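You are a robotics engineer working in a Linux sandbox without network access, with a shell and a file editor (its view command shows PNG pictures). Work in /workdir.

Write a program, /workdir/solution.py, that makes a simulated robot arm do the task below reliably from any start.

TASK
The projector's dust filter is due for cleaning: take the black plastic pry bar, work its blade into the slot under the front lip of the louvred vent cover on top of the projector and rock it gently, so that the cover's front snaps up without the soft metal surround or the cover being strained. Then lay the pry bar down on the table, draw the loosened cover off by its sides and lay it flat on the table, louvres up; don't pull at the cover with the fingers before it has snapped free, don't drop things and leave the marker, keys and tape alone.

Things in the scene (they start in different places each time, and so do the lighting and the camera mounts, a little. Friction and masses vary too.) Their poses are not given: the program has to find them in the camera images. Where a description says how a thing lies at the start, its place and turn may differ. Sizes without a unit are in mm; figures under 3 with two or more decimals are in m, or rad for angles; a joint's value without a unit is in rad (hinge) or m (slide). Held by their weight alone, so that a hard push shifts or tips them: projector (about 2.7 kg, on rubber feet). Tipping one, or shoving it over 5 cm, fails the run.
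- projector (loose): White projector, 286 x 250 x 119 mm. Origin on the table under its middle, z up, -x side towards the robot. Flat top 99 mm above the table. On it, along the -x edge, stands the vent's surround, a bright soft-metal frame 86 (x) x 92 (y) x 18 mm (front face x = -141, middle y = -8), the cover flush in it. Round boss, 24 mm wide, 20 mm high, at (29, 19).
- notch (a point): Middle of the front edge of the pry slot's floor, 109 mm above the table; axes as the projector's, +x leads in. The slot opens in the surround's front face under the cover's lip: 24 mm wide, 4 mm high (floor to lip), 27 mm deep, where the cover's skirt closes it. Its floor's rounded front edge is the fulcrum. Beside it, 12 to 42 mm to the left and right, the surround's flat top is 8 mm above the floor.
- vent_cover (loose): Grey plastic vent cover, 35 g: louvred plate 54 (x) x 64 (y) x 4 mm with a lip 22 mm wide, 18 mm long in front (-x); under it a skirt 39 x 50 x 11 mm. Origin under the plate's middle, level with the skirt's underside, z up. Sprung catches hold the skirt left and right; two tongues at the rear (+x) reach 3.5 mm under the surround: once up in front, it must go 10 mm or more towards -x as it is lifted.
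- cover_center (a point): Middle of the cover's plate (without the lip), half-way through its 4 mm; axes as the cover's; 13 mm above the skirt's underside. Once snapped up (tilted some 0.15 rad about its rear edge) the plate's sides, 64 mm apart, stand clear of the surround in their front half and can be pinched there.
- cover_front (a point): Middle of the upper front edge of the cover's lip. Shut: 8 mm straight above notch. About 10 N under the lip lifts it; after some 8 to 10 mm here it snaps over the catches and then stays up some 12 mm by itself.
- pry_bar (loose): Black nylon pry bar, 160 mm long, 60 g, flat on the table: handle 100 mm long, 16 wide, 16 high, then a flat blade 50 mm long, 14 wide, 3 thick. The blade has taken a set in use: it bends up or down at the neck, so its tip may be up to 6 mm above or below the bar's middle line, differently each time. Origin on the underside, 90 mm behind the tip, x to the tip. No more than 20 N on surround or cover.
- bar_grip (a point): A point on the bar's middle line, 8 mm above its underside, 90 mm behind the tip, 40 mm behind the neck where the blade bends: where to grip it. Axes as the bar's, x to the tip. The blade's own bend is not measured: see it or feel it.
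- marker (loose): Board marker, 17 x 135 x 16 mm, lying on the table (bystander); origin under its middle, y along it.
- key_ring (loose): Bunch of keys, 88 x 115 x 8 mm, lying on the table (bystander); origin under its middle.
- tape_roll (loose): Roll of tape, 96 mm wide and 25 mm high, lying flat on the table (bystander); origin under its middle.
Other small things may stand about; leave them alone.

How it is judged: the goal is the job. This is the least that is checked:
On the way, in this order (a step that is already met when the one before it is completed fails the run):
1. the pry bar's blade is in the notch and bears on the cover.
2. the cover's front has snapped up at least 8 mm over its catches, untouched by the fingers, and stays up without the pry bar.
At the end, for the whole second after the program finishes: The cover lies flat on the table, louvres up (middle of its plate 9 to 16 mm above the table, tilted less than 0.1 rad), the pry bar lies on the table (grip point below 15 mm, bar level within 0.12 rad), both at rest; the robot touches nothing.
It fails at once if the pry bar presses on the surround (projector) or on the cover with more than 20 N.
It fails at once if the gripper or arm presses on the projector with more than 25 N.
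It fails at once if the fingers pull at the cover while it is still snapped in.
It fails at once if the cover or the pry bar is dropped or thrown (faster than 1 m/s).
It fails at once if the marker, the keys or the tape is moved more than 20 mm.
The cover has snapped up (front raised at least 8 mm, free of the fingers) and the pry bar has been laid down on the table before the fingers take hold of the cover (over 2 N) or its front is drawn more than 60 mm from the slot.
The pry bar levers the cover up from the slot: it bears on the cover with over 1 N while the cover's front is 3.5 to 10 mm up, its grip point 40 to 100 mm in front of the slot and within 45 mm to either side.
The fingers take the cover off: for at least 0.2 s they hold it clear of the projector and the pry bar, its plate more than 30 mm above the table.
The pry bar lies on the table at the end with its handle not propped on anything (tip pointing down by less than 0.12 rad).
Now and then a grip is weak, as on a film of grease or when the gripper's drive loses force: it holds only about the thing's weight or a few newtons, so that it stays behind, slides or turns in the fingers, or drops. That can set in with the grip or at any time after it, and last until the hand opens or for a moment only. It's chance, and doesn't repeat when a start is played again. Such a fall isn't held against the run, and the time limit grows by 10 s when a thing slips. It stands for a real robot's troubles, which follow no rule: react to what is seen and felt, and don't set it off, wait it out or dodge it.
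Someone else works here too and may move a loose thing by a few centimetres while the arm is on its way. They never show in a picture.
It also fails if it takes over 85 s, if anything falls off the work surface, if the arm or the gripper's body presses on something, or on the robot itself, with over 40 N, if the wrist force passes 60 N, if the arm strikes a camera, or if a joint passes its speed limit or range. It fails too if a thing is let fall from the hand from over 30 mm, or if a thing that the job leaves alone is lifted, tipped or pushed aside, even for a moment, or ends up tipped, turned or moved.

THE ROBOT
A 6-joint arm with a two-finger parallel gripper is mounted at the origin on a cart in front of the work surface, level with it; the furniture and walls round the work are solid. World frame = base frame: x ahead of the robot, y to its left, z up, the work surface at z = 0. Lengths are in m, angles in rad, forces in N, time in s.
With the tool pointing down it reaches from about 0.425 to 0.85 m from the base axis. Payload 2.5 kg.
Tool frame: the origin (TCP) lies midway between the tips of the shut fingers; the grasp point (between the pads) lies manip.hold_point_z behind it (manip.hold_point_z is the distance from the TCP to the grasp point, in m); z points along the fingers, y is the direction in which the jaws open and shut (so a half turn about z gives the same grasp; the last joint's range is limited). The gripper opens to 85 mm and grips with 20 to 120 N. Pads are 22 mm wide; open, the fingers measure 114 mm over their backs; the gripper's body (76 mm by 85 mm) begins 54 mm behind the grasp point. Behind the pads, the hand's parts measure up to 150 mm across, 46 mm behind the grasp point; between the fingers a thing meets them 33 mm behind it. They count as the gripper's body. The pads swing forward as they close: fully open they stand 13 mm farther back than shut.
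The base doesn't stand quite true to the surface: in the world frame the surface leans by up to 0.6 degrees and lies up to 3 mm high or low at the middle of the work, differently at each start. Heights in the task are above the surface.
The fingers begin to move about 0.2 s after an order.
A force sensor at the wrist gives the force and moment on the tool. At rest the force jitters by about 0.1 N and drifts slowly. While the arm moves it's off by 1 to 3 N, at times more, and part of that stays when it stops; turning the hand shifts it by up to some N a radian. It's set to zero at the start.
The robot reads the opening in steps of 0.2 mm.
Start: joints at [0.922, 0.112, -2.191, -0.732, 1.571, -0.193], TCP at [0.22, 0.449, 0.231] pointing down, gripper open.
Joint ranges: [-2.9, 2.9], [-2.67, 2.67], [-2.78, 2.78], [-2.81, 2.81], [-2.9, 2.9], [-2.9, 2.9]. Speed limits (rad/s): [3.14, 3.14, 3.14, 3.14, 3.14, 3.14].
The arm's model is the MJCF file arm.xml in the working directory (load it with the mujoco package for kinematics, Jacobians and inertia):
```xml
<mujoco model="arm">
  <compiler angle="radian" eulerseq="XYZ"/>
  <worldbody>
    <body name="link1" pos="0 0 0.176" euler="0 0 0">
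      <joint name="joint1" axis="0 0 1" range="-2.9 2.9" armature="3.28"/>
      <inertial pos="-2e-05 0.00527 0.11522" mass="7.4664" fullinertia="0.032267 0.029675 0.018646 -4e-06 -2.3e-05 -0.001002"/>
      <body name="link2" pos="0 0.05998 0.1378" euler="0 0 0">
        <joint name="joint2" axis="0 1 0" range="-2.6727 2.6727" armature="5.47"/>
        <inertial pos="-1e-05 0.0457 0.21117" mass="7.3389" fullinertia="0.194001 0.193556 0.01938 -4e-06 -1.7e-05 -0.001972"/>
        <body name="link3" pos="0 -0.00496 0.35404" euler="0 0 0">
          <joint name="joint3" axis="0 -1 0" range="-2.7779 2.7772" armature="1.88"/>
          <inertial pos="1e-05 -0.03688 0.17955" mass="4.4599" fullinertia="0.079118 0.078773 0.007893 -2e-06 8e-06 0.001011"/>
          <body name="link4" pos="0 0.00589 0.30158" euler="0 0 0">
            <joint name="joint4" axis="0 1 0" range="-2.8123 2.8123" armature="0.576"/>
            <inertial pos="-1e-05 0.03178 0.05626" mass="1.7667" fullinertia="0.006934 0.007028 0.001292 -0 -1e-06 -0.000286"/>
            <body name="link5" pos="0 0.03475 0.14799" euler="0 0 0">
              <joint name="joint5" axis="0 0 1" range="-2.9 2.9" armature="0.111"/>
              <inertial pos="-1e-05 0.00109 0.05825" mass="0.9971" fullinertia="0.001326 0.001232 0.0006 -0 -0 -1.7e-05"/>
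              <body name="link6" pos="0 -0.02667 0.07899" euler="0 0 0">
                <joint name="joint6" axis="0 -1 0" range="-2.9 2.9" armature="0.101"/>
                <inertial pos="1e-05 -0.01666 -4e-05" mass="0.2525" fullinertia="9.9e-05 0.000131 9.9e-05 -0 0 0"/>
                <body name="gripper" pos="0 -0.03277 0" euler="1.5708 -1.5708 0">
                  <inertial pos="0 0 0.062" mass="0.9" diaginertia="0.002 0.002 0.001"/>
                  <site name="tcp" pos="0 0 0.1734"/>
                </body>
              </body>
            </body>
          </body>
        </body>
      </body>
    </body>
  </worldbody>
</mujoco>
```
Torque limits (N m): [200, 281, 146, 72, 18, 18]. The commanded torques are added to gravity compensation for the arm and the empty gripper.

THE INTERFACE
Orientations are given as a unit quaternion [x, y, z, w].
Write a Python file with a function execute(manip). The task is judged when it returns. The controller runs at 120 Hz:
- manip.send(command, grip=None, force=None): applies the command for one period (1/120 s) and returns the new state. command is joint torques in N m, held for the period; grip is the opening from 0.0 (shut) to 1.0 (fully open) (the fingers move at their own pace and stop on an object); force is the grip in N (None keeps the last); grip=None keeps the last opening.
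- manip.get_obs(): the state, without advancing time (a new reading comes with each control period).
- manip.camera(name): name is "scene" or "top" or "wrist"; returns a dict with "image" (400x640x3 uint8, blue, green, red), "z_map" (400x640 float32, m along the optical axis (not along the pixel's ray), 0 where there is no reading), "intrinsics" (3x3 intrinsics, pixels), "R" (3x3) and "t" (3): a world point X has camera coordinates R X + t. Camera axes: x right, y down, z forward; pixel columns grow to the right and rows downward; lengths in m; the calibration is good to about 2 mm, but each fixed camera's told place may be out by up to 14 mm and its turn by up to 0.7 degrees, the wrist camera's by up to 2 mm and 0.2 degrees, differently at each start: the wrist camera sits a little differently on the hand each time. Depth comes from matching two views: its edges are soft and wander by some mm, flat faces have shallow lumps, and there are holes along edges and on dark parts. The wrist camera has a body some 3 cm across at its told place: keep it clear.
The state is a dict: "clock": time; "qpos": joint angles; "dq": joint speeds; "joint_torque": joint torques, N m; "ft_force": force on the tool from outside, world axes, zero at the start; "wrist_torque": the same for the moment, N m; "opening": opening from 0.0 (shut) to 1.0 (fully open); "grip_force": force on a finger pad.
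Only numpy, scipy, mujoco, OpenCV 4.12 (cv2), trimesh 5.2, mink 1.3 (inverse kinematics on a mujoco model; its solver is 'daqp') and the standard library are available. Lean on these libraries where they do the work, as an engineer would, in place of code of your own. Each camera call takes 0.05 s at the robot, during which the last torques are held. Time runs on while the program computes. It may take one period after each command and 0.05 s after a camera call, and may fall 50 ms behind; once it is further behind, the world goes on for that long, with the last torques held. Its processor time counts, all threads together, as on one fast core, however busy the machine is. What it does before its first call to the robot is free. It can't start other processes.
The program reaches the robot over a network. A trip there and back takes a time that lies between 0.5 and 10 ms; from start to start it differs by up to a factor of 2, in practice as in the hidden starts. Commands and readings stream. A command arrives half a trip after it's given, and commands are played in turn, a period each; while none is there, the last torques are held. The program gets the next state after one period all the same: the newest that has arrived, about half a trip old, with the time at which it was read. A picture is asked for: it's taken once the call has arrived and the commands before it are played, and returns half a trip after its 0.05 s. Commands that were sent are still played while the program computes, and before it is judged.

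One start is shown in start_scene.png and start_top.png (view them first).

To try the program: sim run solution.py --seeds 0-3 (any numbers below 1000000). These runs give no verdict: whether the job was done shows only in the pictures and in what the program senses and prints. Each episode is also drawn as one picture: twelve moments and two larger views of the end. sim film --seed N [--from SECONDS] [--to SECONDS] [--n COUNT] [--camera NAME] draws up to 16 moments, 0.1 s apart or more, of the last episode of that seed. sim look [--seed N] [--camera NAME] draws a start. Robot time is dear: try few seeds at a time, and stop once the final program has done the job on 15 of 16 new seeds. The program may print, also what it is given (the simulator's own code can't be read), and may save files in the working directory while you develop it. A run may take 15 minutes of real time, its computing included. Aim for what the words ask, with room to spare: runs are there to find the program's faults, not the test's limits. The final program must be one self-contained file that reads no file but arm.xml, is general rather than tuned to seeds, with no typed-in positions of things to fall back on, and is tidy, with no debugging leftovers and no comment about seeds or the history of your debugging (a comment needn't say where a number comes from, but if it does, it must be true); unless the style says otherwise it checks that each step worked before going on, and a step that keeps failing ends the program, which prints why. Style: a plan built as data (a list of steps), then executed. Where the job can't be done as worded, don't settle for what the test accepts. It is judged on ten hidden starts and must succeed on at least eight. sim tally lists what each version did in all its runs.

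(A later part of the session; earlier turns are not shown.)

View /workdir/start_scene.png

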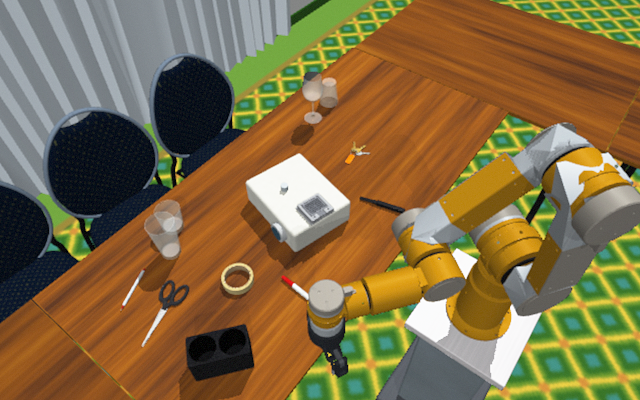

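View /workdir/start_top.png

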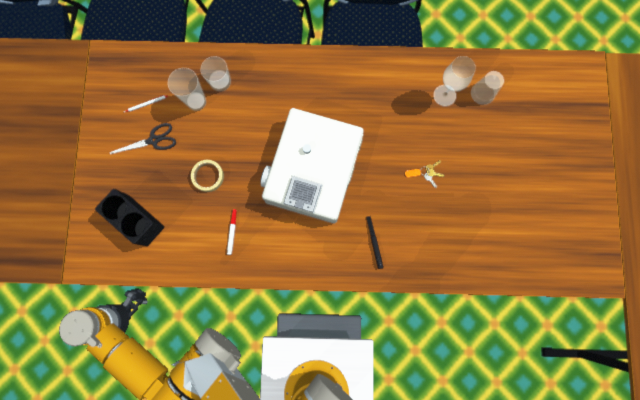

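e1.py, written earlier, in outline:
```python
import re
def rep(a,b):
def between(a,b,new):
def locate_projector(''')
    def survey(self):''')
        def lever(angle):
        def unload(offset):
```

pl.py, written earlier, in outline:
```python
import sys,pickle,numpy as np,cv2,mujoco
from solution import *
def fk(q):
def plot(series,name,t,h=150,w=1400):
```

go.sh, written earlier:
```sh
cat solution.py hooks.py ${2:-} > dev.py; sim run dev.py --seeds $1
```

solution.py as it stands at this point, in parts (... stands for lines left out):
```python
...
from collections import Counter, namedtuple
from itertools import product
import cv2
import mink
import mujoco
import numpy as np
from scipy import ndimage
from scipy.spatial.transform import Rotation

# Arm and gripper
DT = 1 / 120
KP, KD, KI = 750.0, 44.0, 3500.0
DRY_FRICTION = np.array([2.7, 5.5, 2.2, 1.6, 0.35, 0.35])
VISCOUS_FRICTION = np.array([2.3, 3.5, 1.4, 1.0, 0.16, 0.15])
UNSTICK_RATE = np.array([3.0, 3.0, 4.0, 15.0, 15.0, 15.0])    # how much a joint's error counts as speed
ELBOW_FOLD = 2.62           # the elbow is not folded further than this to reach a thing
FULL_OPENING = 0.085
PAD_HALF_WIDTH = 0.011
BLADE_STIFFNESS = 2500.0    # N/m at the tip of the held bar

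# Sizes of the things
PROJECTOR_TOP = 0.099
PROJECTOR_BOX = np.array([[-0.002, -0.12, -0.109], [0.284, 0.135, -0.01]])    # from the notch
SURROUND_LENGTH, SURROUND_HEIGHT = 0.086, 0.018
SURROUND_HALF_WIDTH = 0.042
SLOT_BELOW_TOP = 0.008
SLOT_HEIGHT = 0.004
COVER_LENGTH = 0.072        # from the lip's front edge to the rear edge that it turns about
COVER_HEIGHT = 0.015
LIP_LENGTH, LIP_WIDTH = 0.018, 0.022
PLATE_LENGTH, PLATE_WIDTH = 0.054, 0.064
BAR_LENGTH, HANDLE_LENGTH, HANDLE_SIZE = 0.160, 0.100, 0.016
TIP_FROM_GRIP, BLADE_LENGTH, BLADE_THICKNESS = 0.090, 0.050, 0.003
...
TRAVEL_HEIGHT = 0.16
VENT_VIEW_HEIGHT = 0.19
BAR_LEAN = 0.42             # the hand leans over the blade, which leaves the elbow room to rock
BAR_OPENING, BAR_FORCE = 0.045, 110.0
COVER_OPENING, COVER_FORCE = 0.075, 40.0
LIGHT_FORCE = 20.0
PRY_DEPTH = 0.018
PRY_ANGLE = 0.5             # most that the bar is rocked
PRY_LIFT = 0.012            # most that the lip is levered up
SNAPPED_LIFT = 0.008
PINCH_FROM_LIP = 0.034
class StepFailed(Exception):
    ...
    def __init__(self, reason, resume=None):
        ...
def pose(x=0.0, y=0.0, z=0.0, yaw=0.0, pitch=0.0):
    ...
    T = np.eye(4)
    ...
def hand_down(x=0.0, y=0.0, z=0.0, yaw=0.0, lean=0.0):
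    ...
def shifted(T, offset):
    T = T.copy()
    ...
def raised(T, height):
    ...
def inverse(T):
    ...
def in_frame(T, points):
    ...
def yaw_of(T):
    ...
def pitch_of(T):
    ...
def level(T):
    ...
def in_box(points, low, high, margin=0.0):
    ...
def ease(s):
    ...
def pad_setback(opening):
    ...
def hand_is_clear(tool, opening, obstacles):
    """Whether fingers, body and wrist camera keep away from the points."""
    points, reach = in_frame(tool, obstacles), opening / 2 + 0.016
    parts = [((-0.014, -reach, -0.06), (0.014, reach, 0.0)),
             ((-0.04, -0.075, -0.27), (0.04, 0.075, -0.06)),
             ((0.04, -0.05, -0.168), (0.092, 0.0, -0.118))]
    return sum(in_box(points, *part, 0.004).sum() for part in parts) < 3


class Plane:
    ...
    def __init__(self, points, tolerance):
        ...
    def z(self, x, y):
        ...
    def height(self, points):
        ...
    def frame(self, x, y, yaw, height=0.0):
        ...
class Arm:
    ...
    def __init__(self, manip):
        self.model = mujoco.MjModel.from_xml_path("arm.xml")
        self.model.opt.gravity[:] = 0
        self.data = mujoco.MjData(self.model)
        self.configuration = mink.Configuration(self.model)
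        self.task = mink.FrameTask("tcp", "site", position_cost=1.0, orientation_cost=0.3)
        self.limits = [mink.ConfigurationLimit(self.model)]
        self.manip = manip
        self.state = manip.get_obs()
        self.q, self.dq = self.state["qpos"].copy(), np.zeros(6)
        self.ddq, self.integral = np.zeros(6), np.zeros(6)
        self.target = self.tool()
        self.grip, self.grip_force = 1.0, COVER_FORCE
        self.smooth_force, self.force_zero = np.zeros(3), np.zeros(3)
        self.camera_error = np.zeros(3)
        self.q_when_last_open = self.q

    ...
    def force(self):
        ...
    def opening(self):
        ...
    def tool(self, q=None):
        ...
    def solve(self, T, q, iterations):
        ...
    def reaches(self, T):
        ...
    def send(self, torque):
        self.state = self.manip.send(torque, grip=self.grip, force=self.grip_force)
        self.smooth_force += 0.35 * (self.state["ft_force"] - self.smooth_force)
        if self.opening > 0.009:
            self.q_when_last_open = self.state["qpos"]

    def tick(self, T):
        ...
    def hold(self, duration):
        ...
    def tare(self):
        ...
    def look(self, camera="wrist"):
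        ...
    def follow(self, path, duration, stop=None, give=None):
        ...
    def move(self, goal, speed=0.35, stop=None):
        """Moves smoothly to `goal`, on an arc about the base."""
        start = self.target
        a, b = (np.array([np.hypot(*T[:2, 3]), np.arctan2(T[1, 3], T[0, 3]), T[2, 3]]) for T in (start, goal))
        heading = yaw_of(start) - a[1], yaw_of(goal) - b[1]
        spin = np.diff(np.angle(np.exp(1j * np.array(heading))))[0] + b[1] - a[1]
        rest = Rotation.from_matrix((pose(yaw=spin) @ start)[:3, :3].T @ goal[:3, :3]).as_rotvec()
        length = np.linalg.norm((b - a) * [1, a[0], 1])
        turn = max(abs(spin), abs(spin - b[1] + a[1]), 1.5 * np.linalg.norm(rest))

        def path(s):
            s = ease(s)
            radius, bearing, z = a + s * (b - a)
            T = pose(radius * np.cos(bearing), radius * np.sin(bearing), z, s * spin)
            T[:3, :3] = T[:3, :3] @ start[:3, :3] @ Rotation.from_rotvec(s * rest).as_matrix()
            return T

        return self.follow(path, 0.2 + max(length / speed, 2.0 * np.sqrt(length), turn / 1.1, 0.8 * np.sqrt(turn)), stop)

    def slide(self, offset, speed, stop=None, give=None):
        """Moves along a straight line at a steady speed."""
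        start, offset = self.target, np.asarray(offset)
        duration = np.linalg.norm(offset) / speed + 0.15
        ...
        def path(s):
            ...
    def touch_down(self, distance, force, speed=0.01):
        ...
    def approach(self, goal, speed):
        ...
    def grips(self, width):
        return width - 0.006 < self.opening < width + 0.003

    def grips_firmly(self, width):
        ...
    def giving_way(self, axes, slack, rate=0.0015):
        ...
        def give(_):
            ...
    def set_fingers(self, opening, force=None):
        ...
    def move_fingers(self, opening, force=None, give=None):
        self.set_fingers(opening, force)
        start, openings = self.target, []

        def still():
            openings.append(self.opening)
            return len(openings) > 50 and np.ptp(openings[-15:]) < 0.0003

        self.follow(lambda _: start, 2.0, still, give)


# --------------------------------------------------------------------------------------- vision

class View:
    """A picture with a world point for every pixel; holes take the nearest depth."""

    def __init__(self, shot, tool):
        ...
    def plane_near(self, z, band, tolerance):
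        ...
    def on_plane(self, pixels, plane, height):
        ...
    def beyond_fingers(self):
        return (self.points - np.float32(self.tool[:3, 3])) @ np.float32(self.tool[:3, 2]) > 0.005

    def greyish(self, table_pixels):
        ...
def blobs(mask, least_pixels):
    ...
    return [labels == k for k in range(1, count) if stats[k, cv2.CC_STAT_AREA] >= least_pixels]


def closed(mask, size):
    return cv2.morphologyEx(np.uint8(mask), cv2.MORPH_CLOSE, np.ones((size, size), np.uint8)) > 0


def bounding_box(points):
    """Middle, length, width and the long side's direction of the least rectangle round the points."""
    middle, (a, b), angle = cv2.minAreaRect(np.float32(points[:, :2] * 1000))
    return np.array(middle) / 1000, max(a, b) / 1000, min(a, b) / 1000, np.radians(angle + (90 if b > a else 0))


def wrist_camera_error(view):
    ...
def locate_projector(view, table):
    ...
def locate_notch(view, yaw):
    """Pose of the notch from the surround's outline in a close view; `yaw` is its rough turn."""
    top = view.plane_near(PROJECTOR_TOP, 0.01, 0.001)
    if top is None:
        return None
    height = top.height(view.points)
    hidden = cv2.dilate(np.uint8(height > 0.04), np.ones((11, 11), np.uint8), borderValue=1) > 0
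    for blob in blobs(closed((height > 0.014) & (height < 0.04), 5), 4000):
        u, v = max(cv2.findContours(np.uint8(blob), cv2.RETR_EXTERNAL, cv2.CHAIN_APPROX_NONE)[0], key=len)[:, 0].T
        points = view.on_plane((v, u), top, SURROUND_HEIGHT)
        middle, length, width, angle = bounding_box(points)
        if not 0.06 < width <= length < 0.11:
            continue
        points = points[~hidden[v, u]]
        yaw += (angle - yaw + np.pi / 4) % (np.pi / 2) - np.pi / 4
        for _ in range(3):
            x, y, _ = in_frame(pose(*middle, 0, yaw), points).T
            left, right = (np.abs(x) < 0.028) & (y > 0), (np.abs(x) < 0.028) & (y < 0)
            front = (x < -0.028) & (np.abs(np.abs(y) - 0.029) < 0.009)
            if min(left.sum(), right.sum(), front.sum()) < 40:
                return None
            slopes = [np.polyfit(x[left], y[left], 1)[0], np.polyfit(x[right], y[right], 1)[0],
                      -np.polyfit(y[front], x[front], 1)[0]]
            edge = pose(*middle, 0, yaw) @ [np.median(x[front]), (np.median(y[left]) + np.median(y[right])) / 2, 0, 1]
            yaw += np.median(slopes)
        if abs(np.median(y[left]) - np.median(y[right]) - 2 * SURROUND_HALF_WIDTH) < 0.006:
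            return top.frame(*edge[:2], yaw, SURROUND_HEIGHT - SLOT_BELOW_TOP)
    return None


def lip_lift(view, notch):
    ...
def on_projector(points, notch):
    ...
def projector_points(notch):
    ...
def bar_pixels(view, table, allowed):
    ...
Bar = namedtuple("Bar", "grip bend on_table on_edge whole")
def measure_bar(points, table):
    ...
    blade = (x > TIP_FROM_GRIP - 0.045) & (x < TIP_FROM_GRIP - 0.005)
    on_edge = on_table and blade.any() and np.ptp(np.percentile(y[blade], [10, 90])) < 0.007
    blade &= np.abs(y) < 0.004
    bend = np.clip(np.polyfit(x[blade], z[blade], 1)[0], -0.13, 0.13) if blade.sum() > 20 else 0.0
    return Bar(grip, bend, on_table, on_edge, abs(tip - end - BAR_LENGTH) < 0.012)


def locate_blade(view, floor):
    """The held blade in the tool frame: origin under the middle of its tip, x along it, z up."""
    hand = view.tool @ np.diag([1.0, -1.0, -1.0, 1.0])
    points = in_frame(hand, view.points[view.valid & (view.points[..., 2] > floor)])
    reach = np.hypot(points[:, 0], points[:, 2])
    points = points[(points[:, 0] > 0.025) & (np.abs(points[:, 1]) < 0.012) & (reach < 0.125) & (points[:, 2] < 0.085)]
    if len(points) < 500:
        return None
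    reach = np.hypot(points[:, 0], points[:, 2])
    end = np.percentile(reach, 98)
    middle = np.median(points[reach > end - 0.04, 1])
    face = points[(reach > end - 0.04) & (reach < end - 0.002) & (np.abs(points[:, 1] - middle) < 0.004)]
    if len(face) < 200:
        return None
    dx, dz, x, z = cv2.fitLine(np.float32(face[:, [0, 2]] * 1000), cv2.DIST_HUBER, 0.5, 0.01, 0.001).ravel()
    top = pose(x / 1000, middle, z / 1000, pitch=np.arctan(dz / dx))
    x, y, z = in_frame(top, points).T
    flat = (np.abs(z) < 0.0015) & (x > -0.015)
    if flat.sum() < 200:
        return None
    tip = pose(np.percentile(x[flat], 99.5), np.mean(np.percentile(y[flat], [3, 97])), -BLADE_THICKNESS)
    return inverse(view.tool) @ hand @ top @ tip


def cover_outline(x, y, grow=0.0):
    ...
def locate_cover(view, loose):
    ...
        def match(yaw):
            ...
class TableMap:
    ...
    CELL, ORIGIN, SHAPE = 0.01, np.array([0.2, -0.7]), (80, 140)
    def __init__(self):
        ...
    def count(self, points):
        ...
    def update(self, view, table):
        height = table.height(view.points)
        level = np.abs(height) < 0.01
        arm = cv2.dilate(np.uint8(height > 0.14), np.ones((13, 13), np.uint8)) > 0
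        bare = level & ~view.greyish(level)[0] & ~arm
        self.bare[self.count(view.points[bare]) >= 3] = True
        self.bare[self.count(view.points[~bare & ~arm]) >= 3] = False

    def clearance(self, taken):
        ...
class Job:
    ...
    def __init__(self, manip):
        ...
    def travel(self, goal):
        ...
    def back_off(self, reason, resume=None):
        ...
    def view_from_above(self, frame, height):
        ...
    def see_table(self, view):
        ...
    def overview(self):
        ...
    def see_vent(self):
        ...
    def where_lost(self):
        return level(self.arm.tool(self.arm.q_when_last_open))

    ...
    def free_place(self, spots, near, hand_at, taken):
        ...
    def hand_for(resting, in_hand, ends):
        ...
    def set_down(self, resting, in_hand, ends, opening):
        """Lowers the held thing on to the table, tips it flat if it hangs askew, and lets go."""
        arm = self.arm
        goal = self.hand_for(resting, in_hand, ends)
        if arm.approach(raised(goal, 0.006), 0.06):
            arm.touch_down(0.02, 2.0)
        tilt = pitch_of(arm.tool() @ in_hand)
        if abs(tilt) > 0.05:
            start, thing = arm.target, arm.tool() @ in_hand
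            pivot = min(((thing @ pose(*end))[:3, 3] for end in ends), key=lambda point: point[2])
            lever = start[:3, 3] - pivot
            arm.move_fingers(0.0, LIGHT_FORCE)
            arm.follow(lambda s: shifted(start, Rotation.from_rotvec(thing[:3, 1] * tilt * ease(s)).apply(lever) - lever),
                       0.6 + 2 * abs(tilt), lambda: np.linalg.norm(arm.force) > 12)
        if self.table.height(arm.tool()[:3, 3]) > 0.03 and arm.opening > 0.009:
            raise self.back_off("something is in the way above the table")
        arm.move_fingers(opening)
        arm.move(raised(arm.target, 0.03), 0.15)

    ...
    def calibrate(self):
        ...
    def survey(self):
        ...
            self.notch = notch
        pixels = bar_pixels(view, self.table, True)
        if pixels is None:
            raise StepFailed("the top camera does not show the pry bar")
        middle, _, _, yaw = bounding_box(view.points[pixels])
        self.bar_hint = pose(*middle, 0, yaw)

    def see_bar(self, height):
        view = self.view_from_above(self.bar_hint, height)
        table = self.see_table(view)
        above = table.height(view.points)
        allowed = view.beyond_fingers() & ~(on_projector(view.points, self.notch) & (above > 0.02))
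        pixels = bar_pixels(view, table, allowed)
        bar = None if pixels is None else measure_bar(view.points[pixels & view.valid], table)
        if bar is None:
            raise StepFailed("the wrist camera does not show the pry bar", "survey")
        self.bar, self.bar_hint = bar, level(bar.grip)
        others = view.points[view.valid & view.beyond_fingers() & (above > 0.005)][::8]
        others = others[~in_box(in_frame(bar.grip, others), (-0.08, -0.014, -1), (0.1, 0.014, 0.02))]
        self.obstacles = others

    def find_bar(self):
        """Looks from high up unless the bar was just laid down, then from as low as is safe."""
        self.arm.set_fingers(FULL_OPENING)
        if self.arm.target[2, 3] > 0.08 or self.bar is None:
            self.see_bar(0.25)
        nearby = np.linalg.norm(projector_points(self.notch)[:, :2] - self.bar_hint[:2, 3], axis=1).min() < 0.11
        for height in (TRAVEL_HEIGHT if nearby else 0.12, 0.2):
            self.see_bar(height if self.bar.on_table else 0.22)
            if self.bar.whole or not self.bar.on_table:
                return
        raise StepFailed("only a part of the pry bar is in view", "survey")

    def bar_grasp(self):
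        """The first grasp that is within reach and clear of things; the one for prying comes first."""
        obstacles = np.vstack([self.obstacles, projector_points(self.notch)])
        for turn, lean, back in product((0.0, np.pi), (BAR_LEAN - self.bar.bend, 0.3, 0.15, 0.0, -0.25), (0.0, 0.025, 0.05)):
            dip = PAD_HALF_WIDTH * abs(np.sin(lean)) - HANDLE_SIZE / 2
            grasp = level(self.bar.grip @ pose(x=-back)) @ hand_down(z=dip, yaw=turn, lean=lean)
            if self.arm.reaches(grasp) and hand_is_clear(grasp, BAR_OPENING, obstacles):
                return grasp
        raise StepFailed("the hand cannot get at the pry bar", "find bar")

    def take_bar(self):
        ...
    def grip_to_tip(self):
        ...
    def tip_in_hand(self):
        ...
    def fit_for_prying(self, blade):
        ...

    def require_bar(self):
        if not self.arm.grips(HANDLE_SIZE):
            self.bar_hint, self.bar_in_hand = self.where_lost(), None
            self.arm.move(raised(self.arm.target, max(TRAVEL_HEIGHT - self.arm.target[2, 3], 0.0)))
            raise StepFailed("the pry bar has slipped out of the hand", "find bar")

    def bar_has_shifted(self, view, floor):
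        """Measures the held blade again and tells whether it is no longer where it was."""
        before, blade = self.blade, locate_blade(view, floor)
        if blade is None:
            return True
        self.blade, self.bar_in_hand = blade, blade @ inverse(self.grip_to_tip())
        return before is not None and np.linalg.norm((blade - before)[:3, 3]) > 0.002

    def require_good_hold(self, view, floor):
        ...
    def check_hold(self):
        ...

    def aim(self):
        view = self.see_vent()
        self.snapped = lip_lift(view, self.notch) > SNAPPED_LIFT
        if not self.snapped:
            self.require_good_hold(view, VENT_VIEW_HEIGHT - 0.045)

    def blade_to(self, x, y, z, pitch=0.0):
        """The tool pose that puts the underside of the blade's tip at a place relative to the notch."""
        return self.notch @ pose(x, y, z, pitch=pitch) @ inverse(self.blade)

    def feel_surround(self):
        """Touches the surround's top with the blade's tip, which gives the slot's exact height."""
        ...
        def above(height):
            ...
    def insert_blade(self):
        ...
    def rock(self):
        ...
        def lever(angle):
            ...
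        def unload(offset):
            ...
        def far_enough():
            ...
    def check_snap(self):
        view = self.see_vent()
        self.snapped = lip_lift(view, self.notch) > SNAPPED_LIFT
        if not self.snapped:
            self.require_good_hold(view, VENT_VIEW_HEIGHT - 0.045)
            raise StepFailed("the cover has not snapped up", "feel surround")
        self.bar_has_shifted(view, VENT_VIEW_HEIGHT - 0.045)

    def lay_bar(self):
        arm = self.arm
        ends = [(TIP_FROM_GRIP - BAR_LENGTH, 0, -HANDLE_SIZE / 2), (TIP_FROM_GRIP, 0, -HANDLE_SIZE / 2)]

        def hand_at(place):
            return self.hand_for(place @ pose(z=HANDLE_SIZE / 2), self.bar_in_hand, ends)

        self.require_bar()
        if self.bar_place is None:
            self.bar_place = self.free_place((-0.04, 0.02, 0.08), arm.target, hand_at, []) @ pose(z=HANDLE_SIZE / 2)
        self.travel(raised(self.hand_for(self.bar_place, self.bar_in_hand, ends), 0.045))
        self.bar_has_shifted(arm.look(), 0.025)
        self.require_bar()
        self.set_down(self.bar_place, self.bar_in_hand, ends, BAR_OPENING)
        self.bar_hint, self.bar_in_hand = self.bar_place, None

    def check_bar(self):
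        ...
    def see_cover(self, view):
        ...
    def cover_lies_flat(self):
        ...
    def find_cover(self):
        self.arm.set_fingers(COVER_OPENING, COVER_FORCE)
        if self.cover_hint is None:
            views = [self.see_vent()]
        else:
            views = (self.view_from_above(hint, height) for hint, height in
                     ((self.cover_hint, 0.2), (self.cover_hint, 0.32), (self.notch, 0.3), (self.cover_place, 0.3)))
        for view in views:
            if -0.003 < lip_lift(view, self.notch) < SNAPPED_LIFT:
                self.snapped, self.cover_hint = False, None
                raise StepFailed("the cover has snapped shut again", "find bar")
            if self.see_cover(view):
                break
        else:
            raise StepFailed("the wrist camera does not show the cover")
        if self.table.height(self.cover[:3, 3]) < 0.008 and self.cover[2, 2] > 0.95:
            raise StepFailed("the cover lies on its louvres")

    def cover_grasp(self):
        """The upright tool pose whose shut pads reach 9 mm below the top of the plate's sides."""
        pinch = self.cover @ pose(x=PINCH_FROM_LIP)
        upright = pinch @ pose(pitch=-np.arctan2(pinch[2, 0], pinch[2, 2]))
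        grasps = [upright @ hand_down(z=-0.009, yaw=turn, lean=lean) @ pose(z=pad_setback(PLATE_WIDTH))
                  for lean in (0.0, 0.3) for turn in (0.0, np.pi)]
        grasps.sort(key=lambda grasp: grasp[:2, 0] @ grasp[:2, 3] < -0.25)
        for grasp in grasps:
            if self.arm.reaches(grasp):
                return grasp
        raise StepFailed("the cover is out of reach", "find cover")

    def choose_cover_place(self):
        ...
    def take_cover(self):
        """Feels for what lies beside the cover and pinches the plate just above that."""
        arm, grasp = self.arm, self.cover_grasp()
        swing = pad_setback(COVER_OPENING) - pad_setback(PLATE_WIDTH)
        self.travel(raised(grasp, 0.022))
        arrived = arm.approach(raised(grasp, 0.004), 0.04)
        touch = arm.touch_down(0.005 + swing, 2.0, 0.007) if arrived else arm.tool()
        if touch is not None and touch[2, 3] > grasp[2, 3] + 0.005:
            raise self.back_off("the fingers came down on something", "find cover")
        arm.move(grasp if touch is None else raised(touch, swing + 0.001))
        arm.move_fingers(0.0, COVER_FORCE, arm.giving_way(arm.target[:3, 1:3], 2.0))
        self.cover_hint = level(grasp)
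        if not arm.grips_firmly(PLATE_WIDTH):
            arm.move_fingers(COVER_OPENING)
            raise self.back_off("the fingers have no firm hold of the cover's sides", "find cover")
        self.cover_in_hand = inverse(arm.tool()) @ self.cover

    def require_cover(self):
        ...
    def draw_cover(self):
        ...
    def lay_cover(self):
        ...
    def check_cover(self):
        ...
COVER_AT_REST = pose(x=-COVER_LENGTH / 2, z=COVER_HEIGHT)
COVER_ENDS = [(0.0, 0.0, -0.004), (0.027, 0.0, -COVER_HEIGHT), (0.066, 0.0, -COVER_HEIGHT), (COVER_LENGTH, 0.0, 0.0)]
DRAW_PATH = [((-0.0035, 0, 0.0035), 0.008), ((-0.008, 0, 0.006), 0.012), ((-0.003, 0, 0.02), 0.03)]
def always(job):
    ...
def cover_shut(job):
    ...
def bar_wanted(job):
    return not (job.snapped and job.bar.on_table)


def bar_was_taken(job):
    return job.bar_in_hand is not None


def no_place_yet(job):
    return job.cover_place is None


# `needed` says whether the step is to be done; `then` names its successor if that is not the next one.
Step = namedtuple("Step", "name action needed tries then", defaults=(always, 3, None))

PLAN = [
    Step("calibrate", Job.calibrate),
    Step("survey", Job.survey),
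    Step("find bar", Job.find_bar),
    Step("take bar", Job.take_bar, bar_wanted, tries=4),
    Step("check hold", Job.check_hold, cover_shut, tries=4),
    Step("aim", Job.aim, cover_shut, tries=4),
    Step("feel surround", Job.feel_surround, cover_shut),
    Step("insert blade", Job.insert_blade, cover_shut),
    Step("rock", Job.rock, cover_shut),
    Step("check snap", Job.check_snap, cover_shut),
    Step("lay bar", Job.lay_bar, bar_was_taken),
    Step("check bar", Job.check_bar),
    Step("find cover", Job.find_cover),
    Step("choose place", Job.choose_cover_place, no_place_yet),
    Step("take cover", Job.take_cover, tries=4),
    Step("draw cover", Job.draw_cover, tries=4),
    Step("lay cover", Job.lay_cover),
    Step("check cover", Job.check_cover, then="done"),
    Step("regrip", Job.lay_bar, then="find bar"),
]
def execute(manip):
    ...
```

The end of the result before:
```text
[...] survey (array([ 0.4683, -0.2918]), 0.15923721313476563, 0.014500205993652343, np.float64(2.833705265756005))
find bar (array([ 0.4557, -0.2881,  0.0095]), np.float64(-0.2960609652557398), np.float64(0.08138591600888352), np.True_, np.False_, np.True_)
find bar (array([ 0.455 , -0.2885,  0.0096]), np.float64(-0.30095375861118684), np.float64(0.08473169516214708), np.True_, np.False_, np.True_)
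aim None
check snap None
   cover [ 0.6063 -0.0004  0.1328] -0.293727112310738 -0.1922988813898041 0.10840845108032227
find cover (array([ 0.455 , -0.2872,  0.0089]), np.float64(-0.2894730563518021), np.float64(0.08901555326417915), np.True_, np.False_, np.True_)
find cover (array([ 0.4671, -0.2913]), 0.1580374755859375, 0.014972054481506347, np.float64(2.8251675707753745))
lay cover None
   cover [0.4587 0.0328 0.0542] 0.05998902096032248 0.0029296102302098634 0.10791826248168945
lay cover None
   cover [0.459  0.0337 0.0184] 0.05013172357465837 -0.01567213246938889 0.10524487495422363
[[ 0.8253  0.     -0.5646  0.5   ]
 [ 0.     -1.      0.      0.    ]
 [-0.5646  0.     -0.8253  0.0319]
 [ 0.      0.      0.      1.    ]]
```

```bash
cd /workdir; cat > e3.py <<'E'
import e1
from e1 import rep,between
rep("        self.q_when_last_open = self.q\n","        self.settled_opening, self.q_when_last_held = FULL_OPENING, self.q\n")
rep("        if self.opening > 0.009:\n            self.q_when_last_open =","        if self.opening > self.settled_opening - 0.004:\n            self.q_when_last_held =")
rep("self.arm.q_when_last_open","self.arm.q_when_last_held")
rep("        self.follow(lambda _: start, 2.0, still, give)\n","        self.follow(lambda _: start, 2.0, still, give)\n        self.settled_opening = self.opening\n")
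rep("width - 0.006 <","width - 0.009 <")
rep("arm.opening > 0.009","arm.opening > 0.005")
rep("def locate_blade(view, floor):","def locate_blade(view, allowed):")
rep("view.points[view.valid & (view.points[..., 2] > floor)])","view.points[view.valid & allowed])")
rep("    if flat.sum() < 200:\n","    if flat.sum() < 200 or abs(middle) > 0.005 or np.ptp(y[flat]) > 0.02:\n")
between("    def see_bar(self, height):","    def bar_grasp",'''    def see_bar(self, height):
        view = self.view_from_above(self.bar_hint, height)
        table = self.see_table(view)
        above = table.height(view.points)
        allowed = view.beyond_fingers() & ~(on_projector(view.points, self.notch) & (above > 0.02))
        pixels = bar_pixels(view, table, allowed)
        bar = None if pixels is None else measure_bar(view.points[pixels & view.valid], table)
        if bar is None:
            return False
        self.bar, self.bar_hint = bar, level(bar.grip)
        others = view.points[view.valid & view.beyond_fingers() & (above > 0.005)][::8]
        self.obstacles = others[~in_box(in_frame(bar.grip, others), (-0.08, -0.014, -1), (0.1, 0.014, 0.02))]
        return True

    def find_bar(self):
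        """Looks from close by; from high up first if the bar's place is only roughly known."""
        def seen_closely():
            gap = np.linalg.norm(projector_points(self.notch)[:, :2] - self.bar_hint[:2, 3], axis=1).min()
            height = 0.22 if not self.bar.on_table else TRAVEL_HEIGHT if gap < 0.11 else 0.12
            return self.see_bar(height) and (self.bar.whole or not self.bar.on_table)

        self.arm.set_fingers(FULL_OPENING)
        if self.arm.target[2, 3] < 0.08 and seen_closely():
            return
        if not any(self.see_bar(height) and seen_closely() for height in (0.25, 0.35)):
            raise StepFailed("the wrist camera does not show the pry bar", "survey")

''')
between("    def bar_has_shifted","    def blade_to",'''    def bar_has_shifted(self, view):
        """Measures the held blade again and tells whether it is no longer where it was."""
        allowed = (self.table.height(view.points) > 0.015) & ~on_projector(view.points, self.notch)
        faces_camera = self.bar_in_hand[0, 0] > 0
        before, blade = self.blade, locate_blade(view, allowed) if faces_camera else None
        if blade is None:
            return True
        self.blade, self.bar_in_hand = blade, blade @ inverse(self.grip_to_tip())
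        return before is not None and np.linalg.norm((blade - before)[:3, 3]) > 0.002

    def require_good_hold(self, view):
        self.require_bar()
        if self.bar_has_shifted(view) or not self.arm.grips_firmly(HANDLE_SIZE):
            raise StepFailed("the pry bar does not sit firmly in the fingers", "regrip")
        if not self.fit_for_prying(self.blade):
            raise StepFailed("the pry bar is not held right for prying", "regrip")

    def check_hold(self):
        self.require_good_hold(self.arm.look())

    def aim(self):
        view = self.see_vent()
        self.snapped = lip_lift(view, self.notch) > SNAPPED_LIFT
        if not self.snapped:
            self.require_good_hold(view)

''')
rep('''            self.require_good_hold(view, VENT_VIEW_HEIGHT - 0.045)
            raise StepFailed("the cover has not snapped up", "feel surround")
        self.bar_has_shifted(view, VENT_VIEW_HEIGHT - 0.045)
''','''            self.require_good_hold(view)
            raise StepFailed("the cover has not snapped up", "feel surround")
''')
rep('''self.bar_in_hand, ends), 0.045))
        self.bar_has_shifted(arm.look(), 0.025)
''','''self.bar_in_hand, ends), 0.085))
        self.bar_has_shifted(arm.look())
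''')
rep("        if arm.approach(raised(goal, 0.006), 0.06):","        if arm.approach(raised(goal, 0.005), 0.07):")
rep('''            if -0.003 < lip_lift(view, self.notch) < SNAPPED_LIFT:
''','''            if abs(lip_lift(view, self.notch)) < 0.004:
''')
rep("grasp[2, 3] + 0.005:","grasp[2, 3] + 0.003:")
rep("            if self.arm.reaches(grasp):\n","            if self.arm.reaches(grasp) and hand_is_clear(raised(grasp, 0.005), COVER_OPENING, projector_points(self.notch)):\n")
rep('''def no_place_yet(job):
    return job.cover_place is None
''','''def cover_not_down(job):
    return not job.cover_lies_flat()


def no_place_yet(job):
    return job.cover_place is None and cover_not_down(job)
''')
rep("Job.take_cover, tries","Job.take_cover, cover_not_down, tries")
rep("Job.draw_cover, tries","Job.draw_cover, cover_not_down, tries")
rep("Job.lay_cover)","Job.lay_cover, cover_not_down)")
rep('''            raise StepFailed("the wrist camera does not show the cover")
''','''            raise StepFailed("the wrist camera does not show the cover")
        self.cover_hint = level(self.cover @ pose(x=PINCH_FROM_LIP))
''')
rep("        self.cover_hint = level(grasp)\n","")
rep("(self.notch, 0.3), (self.cover_place, 0.3)))","(self.notch, 0.3)))")
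open('solution.py','w').write(e1.s)
E
python e3.py; cat >> hooks.py <<'E'
_ll=lip_lift
def lip_lift(v,n):
    r=_ll(v,n);print(f' lift {r*1e3:.1f}',n[:3,3],end=';');return r
_ex2=execute
def execute(manip):
    try:_ex2(manip)
    finally:
        s=np.array([l['step'] for l in _LOG]);F=np.array([np.linalg.norm(l['F']) for l in _LOG])
        print('maxF',' '.join(f'{n}:{F[s==n].max():.1f}' for n in dict.fromkeys(s) if n.split()[0] in 'take feel insert rock lay draw regrip'),'q3',min(l['qpos'][2] for l in _LOG).round(2))
E
sh go.sh 2-5
```

```text
seed 2: ran (48.0 s, 0.47 s of it while the program computed)
  peaks (forces smoothed over 0.04 s; joint_speed as a share of its limit): {'wrist_N': 3.68, 'joint_speed': 0.7}; upsets: ['pry_bar was moved 19 mm at 3.6 s']
  printed:
     lift 0.1 [0.5706 0.0908 0.1076]; lift 13.9 [0.5702 0.0908 0.1076]; lift 13.8 [0.5705 0.0912 0.1076];Done after 46.1 s.
    log 3 calibrate@0.0 survey@0.2 find bar@0.5 take bar@4.3 check hold@8.3 aim@8.5 feel surround@10.9 insert blade@13.9 rock@16.8 check snap@23.3 lay bar@24.4 check bar@30.1 find cover@31.1 choose place@33.2 take cover@33.6 draw cover@37.4 lay cover@40.0 check cover@45.0
    maxF take bar:4.7 feel surround:1.8 insert blade:0.9 rock:3.2 lay bar:2.9 take cover:4.2 draw cover:2.7 lay cover:3.7 q3 -2.52
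seed 3: ran (49.95 s, 0.33 s of it while the program computed)
  peaks (forces smoothed over 0.04 s; joint_speed as a share of its limit): {'wrist_N': 4.21, 'joint_speed': 0.7}; upsets: ['pry_bar was moved 25 mm at 2.5 s']
  printed:
     lift 0.1 [0.5253 0.006  0.1052]; lift 13.7 [0.5257 0.0065 0.1052]; lift 13.7 [0.5257 0.0063 0.1052];Done after 48.1 s.
    log 4 calibrate@0.0 survey@0.2 find bar@0.5 take bar@4.8 check hold@8.8 aim@9.1 feel surround@11.5 insert blade@14.5 rock@17.4 check snap@23.9 lay bar@25.5 check bar@31.2 find cover@32.3 choose place@34.5 take cover@34.8 draw cover@38.7 lay cover@41.3 check cover@47.0
    maxF take bar:4.5 feel surround:1.7 insert blade:1.1 rock:3.5 lay bar:4.1 take cover:4.5 draw cover:3.5 lay cover:3.2 q3 -2.52
seed 4: ran (11.87 s, 0.05 s of it while the program computed)
  peaks (forces smoothed over 0.04 s; joint_speed as a share of its limit): {'wrist_N': 1.52, 'joint_speed': 0.26}
  printed:
    3.1 s, take bar: the hand cannot get at the pry bar
    5.5 s, take bar: the hand cannot get at the pry bar
    7.9 s, take bar: the hand cannot get at the pry bar
    10.3 s, take bar: the hand cannot get at the pry bar
    Giving up: 'take bar' keeps failing.
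    log 2 calibrate@0.0 survey@0.2 find bar@0.5 take bar@3.1 find bar@3.1 take bar@5.5 find bar@5.5 take bar@7.9 find bar@7.9 take bar@10.3
    maxF take bar:0.4 q3 -2.2
seed 5: ran (48.54 s, 0.4 s of it while the program computed)
  peaks (forces smoothed over 0.04 s; joint_speed as a share of its limit): {'wrist_N': 3.97, 'joint_speed': 0.7}
  printed:
     lift 0.1 [ 0.5957 -0.0199  0.1067]; lift 13.7 [ 0.5959 -0.0195  0.1067]; lift 13.7 [ 0.5956 -0.0202  0.1067];Done after 46.6 s.
    log 5 calibrate@0.0 survey@0.2 find bar@0.5 take bar@3.5 check hold@7.6 aim@7.8 feel surround@10.2 insert blade@13.2 rock@16.1 check snap@22.6 lay bar@24.1 check bar@29.9 find cover@31.0 choose place@33.1 take cover@33.4 draw cover@37.3 lay cover@39.9 check cover@45.5
    maxF take bar:5.7 feel surround:2.1 insert blade:1.3 rock:3.6 lay bar:4.6 take cover:4.3 draw cover:2.3 lay cover:3.6 q3 -2.54
seed 2 drawn, picture: /workdir/pics/film_8_2.png
seed 3 drawn, picture: /workdir/pics/film_8_3.png
seed 4 drawn, picture: /workdir/pics/film_8_4.png
seed 5 drawn, picture: /workdir/pics/film_8_5.png
4 run
```

```bash
cd /workdir; cat > t5.py <<'E'
from pl import *
L,P,J=load(2);S=J[3][2];N=S['notch'];name,shot,tool,t=P[3]
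v=View(shot,tool);tb=v.plane_near(0,.012,.001);ab=tb.height(v.points)
px=bar_pixels(v,tb,v.beyond_fingers());b=measure_bar(v.points[px&v.valid],tb);print(b,N)
o=in_frame(b.grip,S['obstacles']);print(len(o),o[np.argsort(np.linalg.norm(o,axis=1))[:30]])
im=shot['image'].copy();im[px]=(0,255,0);im2=shot['image'].copy();im2[v.valid&v.beyond_fingers()&(ab>.005)]=(255,0,0);cv2.imwrite('m.png',np.vstack([np.hstack([P[2][1]['image'],shot['image']]),np.hstack([im,im2])]))
E
python t5.py
```

View /workdir/m.png

```text
Bar(grip=array([[ 0.9883, -0.1521,  0.0072,  0.4901],
       [ 0.1521,  0.9884,  0.0013,  0.3763],
       [-0.0074, -0.0002,  1.    ,  0.0096],
       [ 0.    ,  0.    ,  0.    ,  1.    ]]), bend=np.float64(0.11819887706480459), on_table=np.True_, on_edge=np.False_, whole=np.True_) [[ 0.9651  0.2619  0.      0.5572]
 [-0.2619  0.9651  0.      0.1373]
 [ 0.      0.      1.      0.109 ]
 [ 0.      0.      0.      1.    ]]
5735 [[-0.0317  0.0588  0.0273]
 [-0.0342  0.0564  0.0312]
 [-0.0425  0.0594  0.0107]
 [-0.0375  0.0556  0.0379]
 [-0.0431  0.0656 -0.0017]
 [-0.0535  0.0598  0.0055]
 [-0.0554  0.0587  0.0146]
 [-0.0423  0.0712  0.0001]
 [-0.0181  0.0502  0.0768]
 [-0.0186  0.0502  0.0769]
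 [-0.0133  0.0946 -0.0012]
 [-0.0509  0.0808  0.0023]
 [-0.0139  0.0946 -0.0008]
 [-0.0115  0.0945  0.0095]
 [-0.0118  0.0952 -0.0011]
 [-0.0098  0.0955  0.0081]
 [-0.0115  0.0947  0.0164]
 [-0.0111  0.0949  0.0155]
 [-0.0086  0.0963  0.0047]
 [-0.008   0.0964  0.0041]
 [-0.0109  0.0954  0.0138]
 [-0.017   0.0956  0.0017]
 [-0.0085  0.0969 -0.0001]
 [-0.0082  0.0966  0.0086]
 [-0.0096  0.096   0.0135]
 [-0.0125  0.0951  0.0176]
 [-0.0147  0.0952  0.0154]
 [-0.0087  0.0965  0.0139]
 [-0.0079  0.097   0.012 ]
 [-0.0671  0.0438  0.0566]]
```

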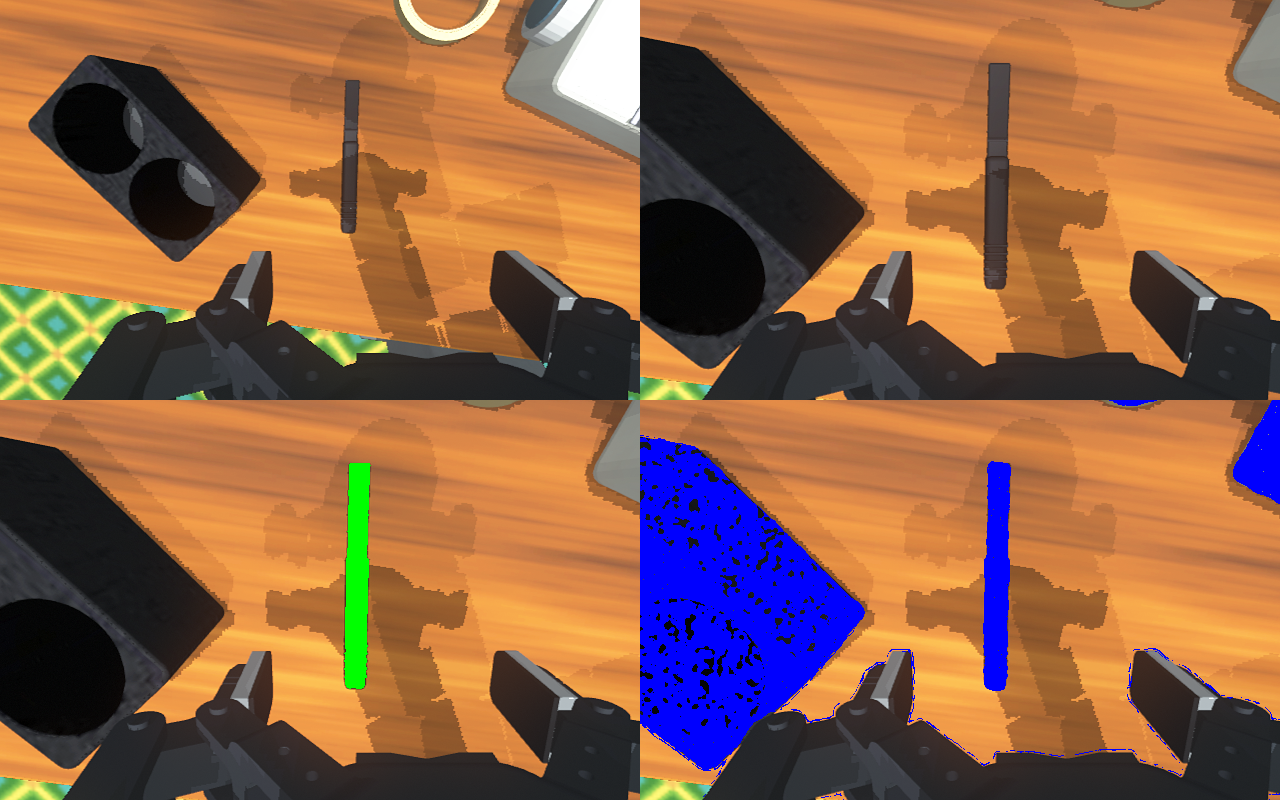

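```bash
cd /workdir; cat > e4.py <<'E'
import e1
from e1 import rep,between
rep("        return (self.points - np.float32(self.tool[:3, 3])) @ np.float32(self.tool[:3, 2]) > 0.005\n",
'''        """Pixels that show neither the hand nor the blur round it."""
        return ~grown((self.points - np.float32(self.tool[:3, 3])) @ np.float32(self.tool[:3, 2]) < 0.005, 9)
''')
rep("def bounding_box(",'''def grown(mask, size):
    return cv2.dilate(np.uint8(mask), np.ones((size, size), np.uint8), borderValue=1) > 0


def bounding_box(''')
rep("cv2.dilate(np.uint8(height > 0.04), np.ones((11, 11), np.uint8), borderValue=1) > 0","grown(height > 0.04, 11)")
rep("cv2.dilate(np.uint8(height > 0.14), np.ones((13, 13), np.uint8)) > 0","grown(height > 0.14, 13)")
rep("view.valid & view.beyond_fingers() & (above > 0.005)][::8]","view.valid & ~grown(~view.beyond_fingers() | (above < 0.005), 3)][::8]")
rep("             ((-0.04, -0.075, -0.27), (0.04, 0.075, -0.06)),\n","             ((-0.022, -0.074, -0.11), (0.022, 0.074, -0.055)),\n             ((-0.042, -0.048, -0.27), (0.042, 0.048, -0.068)),\n")
rep("Whether fingers, body and wrist camera","Whether fingers, knuckles, body and wrist camera")
rep("        turn = max(abs(spin), abs(spin - b[1] + a[1]), 1.5 * np.linalg.norm(rest))\n","")
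rep("        return self.follow(path, 0.2 + max(length / speed, 2.0 * np.sqrt(length), turn / 1.1, 0.8 * np.sqrt(turn)), stop)",
'''        q, joint_step = self.q, 0.0
        for s in np.linspace(0.1, 1, 10):
            q, before = self.solve(path(s), q, 2), q
            joint_step = max(joint_step, np.abs(q - before).max())
        duration = max(0.2 + length / speed, 0.2 + 2 * np.sqrt(length), 0.2 + 1.6 * np.sqrt(joint_step),
                       10 * joint_step / TOP_JOINT_SPEED)
        return self.follow(path, duration, stop)''')
rep("ELBOW_FOLD = 2.62 ","TOP_JOINT_SPEED = 1.7\nELBOW_FOLD = 2.62 ")
open('solution.py','w').write(e1.s)
E
python e4.py; sh go.sh 4,6-10
```

```text
seed 4: ran (47.36 s, 0.53 s of it while the program computed)
  peaks (forces smoothed over 0.04 s; joint_speed as a share of its limit): {'wrist_N': 4.5, 'joint_speed': 0.55}
  printed:
     lift 0.1 [0.5647 0.1319 0.1098]; lift 13.8 [0.5644 0.1317 0.1098]; lift 13.7 [0.5649 0.1313 0.1098];Done after 45.5 s.
    log 6 calibrate@0.0 survey@0.2 find bar@0.5 take bar@3.1 check hold@7.1 aim@7.3 feel surround@9.7 insert blade@12.8 rock@15.7 check snap@22.2 lay bar@23.3 check bar@29.1 find cover@30.1 choose place@32.3 take cover@32.7 draw cover@36.4 lay cover@39.0 check cover@44.1
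    maxF take bar:5.5 feel surround:2.2 insert blade:0.9 rock:3.9 lay bar:2.8 take cover:3.4 draw cover:2.1 lay cover:3.3 q3 -2.54
seed 6: ran (48.53 s, 0.48 s of it while the program computed)
  peaks (forces smoothed over 0.04 s; joint_speed as a share of its limit): {'wrist_N': 4.22, 'joint_speed': 0.55}
  printed:
     lift 0.0 [ 0.5645 -0.0652  0.112 ]; lift 13.7 [ 0.5643 -0.0648  0.112 ]; lift 13.9 [ 0.5642 -0.0647  0.1119];Done after 46.6 s.
    log 7 calibrate@0.0 survey@0.2 find bar@0.5 take bar@3.3 check hold@7.6 aim@7.8 feel surround@10.3 insert blade@13.4 rock@16.4 check snap@22.8 lay bar@23.9 check bar@29.8 find cover@30.9 choose place@33.2 take cover@33.5 draw cover@37.6 lay cover@40.2 check cover@45.5
    maxF take bar:5.9 feel surround:2.5 insert blade:1.2 rock:3.6 lay bar:4.5 take cover:3.4 draw cover:2.8 lay cover:2.9 q3 -2.32
seed 7: ran (48.05 s, 0.45 s of it while the program computed)
  peaks (forces smoothed over 0.04 s; joint_speed as a share of its limit): {'wrist_N': 4.66, 'joint_speed': 0.46}
  printed:
     lift -0.0 [ 0.5703 -0.0497  0.1102]; lift 13.6 [ 0.57   -0.0502  0.1102]; lift 13.7 [ 0.57   -0.0499  0.1101];Done after 46.2 s.
    log 9 calibrate@0.0 survey@0.2 find bar@0.5 take bar@3.3 check hold@7.4 aim@7.6 feel surround@10.1 insert blade@13.2 rock@16.1 check snap@22.6 lay bar@23.7 check bar@29.6 find cover@30.6 choose place@32.8 take cover@33.1 draw cover@37.2 lay cover@39.8 check cover@45.0
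    maxF take bar:5.6 feel surround:2.2 insert blade:1.2 rock:3.7 lay bar:4.1 take cover:3.8 draw cover:5.5 lay cover:3.7 q3 -2.32
seed 8: ran (48.39 s, 0.45 s of it while the program computed)
  peaks (forces smoothed over 0.04 s; joint_speed as a share of its limit): {'wrist_N': 4.68, 'joint_speed': 0.55}; upsets: ['pry_bar was moved 16 mm at 2.5 s']
  printed:
     lift 0.1 [0.5609 0.0363 0.1081]; lift 13.7 [0.561  0.0363 0.1082]; lift 13.7 [0.5611 0.0364 0.1081];Done after 46.5 s.
    log 8 calibrate@0.0 survey@0.2 find bar@0.5 take bar@3.2 check hold@7.3 aim@7.5 feel surround@10.0 insert blade@13.0 rock@15.9 check snap@22.4 lay bar@23.9 check bar@29.8 find cover@30.8 choose place@33.0 take cover@33.4 draw cover@37.3 lay cover@39.9 check cover@45.1
    maxF take bar:6.6 feel surround:1.7 insert blade:1.4 rock:3.5 lay bar:4.4 take cover:3.7 draw cover:2.3 lay cover:3.6 q3 -2.54
seed 9: ran (63.43 s, 0.64 s of it while the program computed)
  peaks (forces smoothed over 0.04 s; joint_speed as a share of its limit): {'wrist_N': 5.43, 'joint_speed': 0.54}; upsets: ['pry_bar was moved 22 mm at 3.8 s']
  printed:
     lift -0.1 [0.5284 0.0502 0.1092];11.2 s, aim: the pry bar does not sit firmly in the fingers
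     lift -0.1 [0.5283 0.0499 0.1092]; lift 13.5 [0.5286 0.0501 0.1092]; lift 13.5 [0.5283 0.0501 0.1092];Done after 61.4 s.
    log 11 calibrate@0.0 survey@0.2 find bar@0.5 take bar@4.4 check hold@8.7 aim@8.9 regrip@11.2 find bar@17.1 take bar@18.1 check hold@22.4 aim@22.6 feel surround@24.9 insert blade@28.0 rock@30.9 check snap@37.4 lay bar@38.5 check bar@44.3 find cover@45.3 choose place@47.4 take cover@47.8 draw cover@52.0 lay cover@54.5 check cover@60.3
    maxF take bar:6.7 regrip:2.5 feel surround:1.5 insert blade:1.0 rock:3.9 lay bar:4.8 take cover:4.2 draw cover:2.8 lay cover:3.7 q3 -2.53
seed 10: ran (48.88 s, 0.51 s of it while the program computed)
  peaks (forces smoothed over 0.04 s; joint_speed as a share of its limit): {'wrist_N': 4.05, 'joint_speed': 0.55}
  printed:
     lift 0.2 [ 0.56   -0.0482  0.1086]; lift 13.9 [ 0.5598 -0.0479  0.1086]; lift 13.8 [ 0.5601 -0.0482  0.1086];Done after 46.9 s.
    log 10 calibrate@0.0 survey@0.2 find bar@0.5 take bar@4.7 check hold@8.7 aim@8.9 feel surround@11.3 insert blade@14.3 rock@17.2 check snap@23.7 lay bar@24.8 check bar@30.6 find cover@31.6 choose place@33.7 take cover@34.0 draw cover@37.8 lay cover@40.4 check cover@45.6
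    maxF take bar:5.7 feel surround:2.0 insert blade:0.9 rock:4.0 lay bar:4.9 take cover:3.4 draw cover:2.0 lay cover:3.6 q3 -2.52
seed 4 drawn, picture: /workdir/pics/film_14_4.png
seed 6 drawn, picture: /workdir/pics/film_14_6.png
seed 7 drawn, picture: /workdir/pics/film_14_7.png
seed 8 drawn, picture: /workdir/pics/film_14_8.png
seed 9 drawn, picture: /workdir/pics/film_14_9.png
seed 10 drawn, picture: /workdir/pics/film_14_10.png
6 run
```

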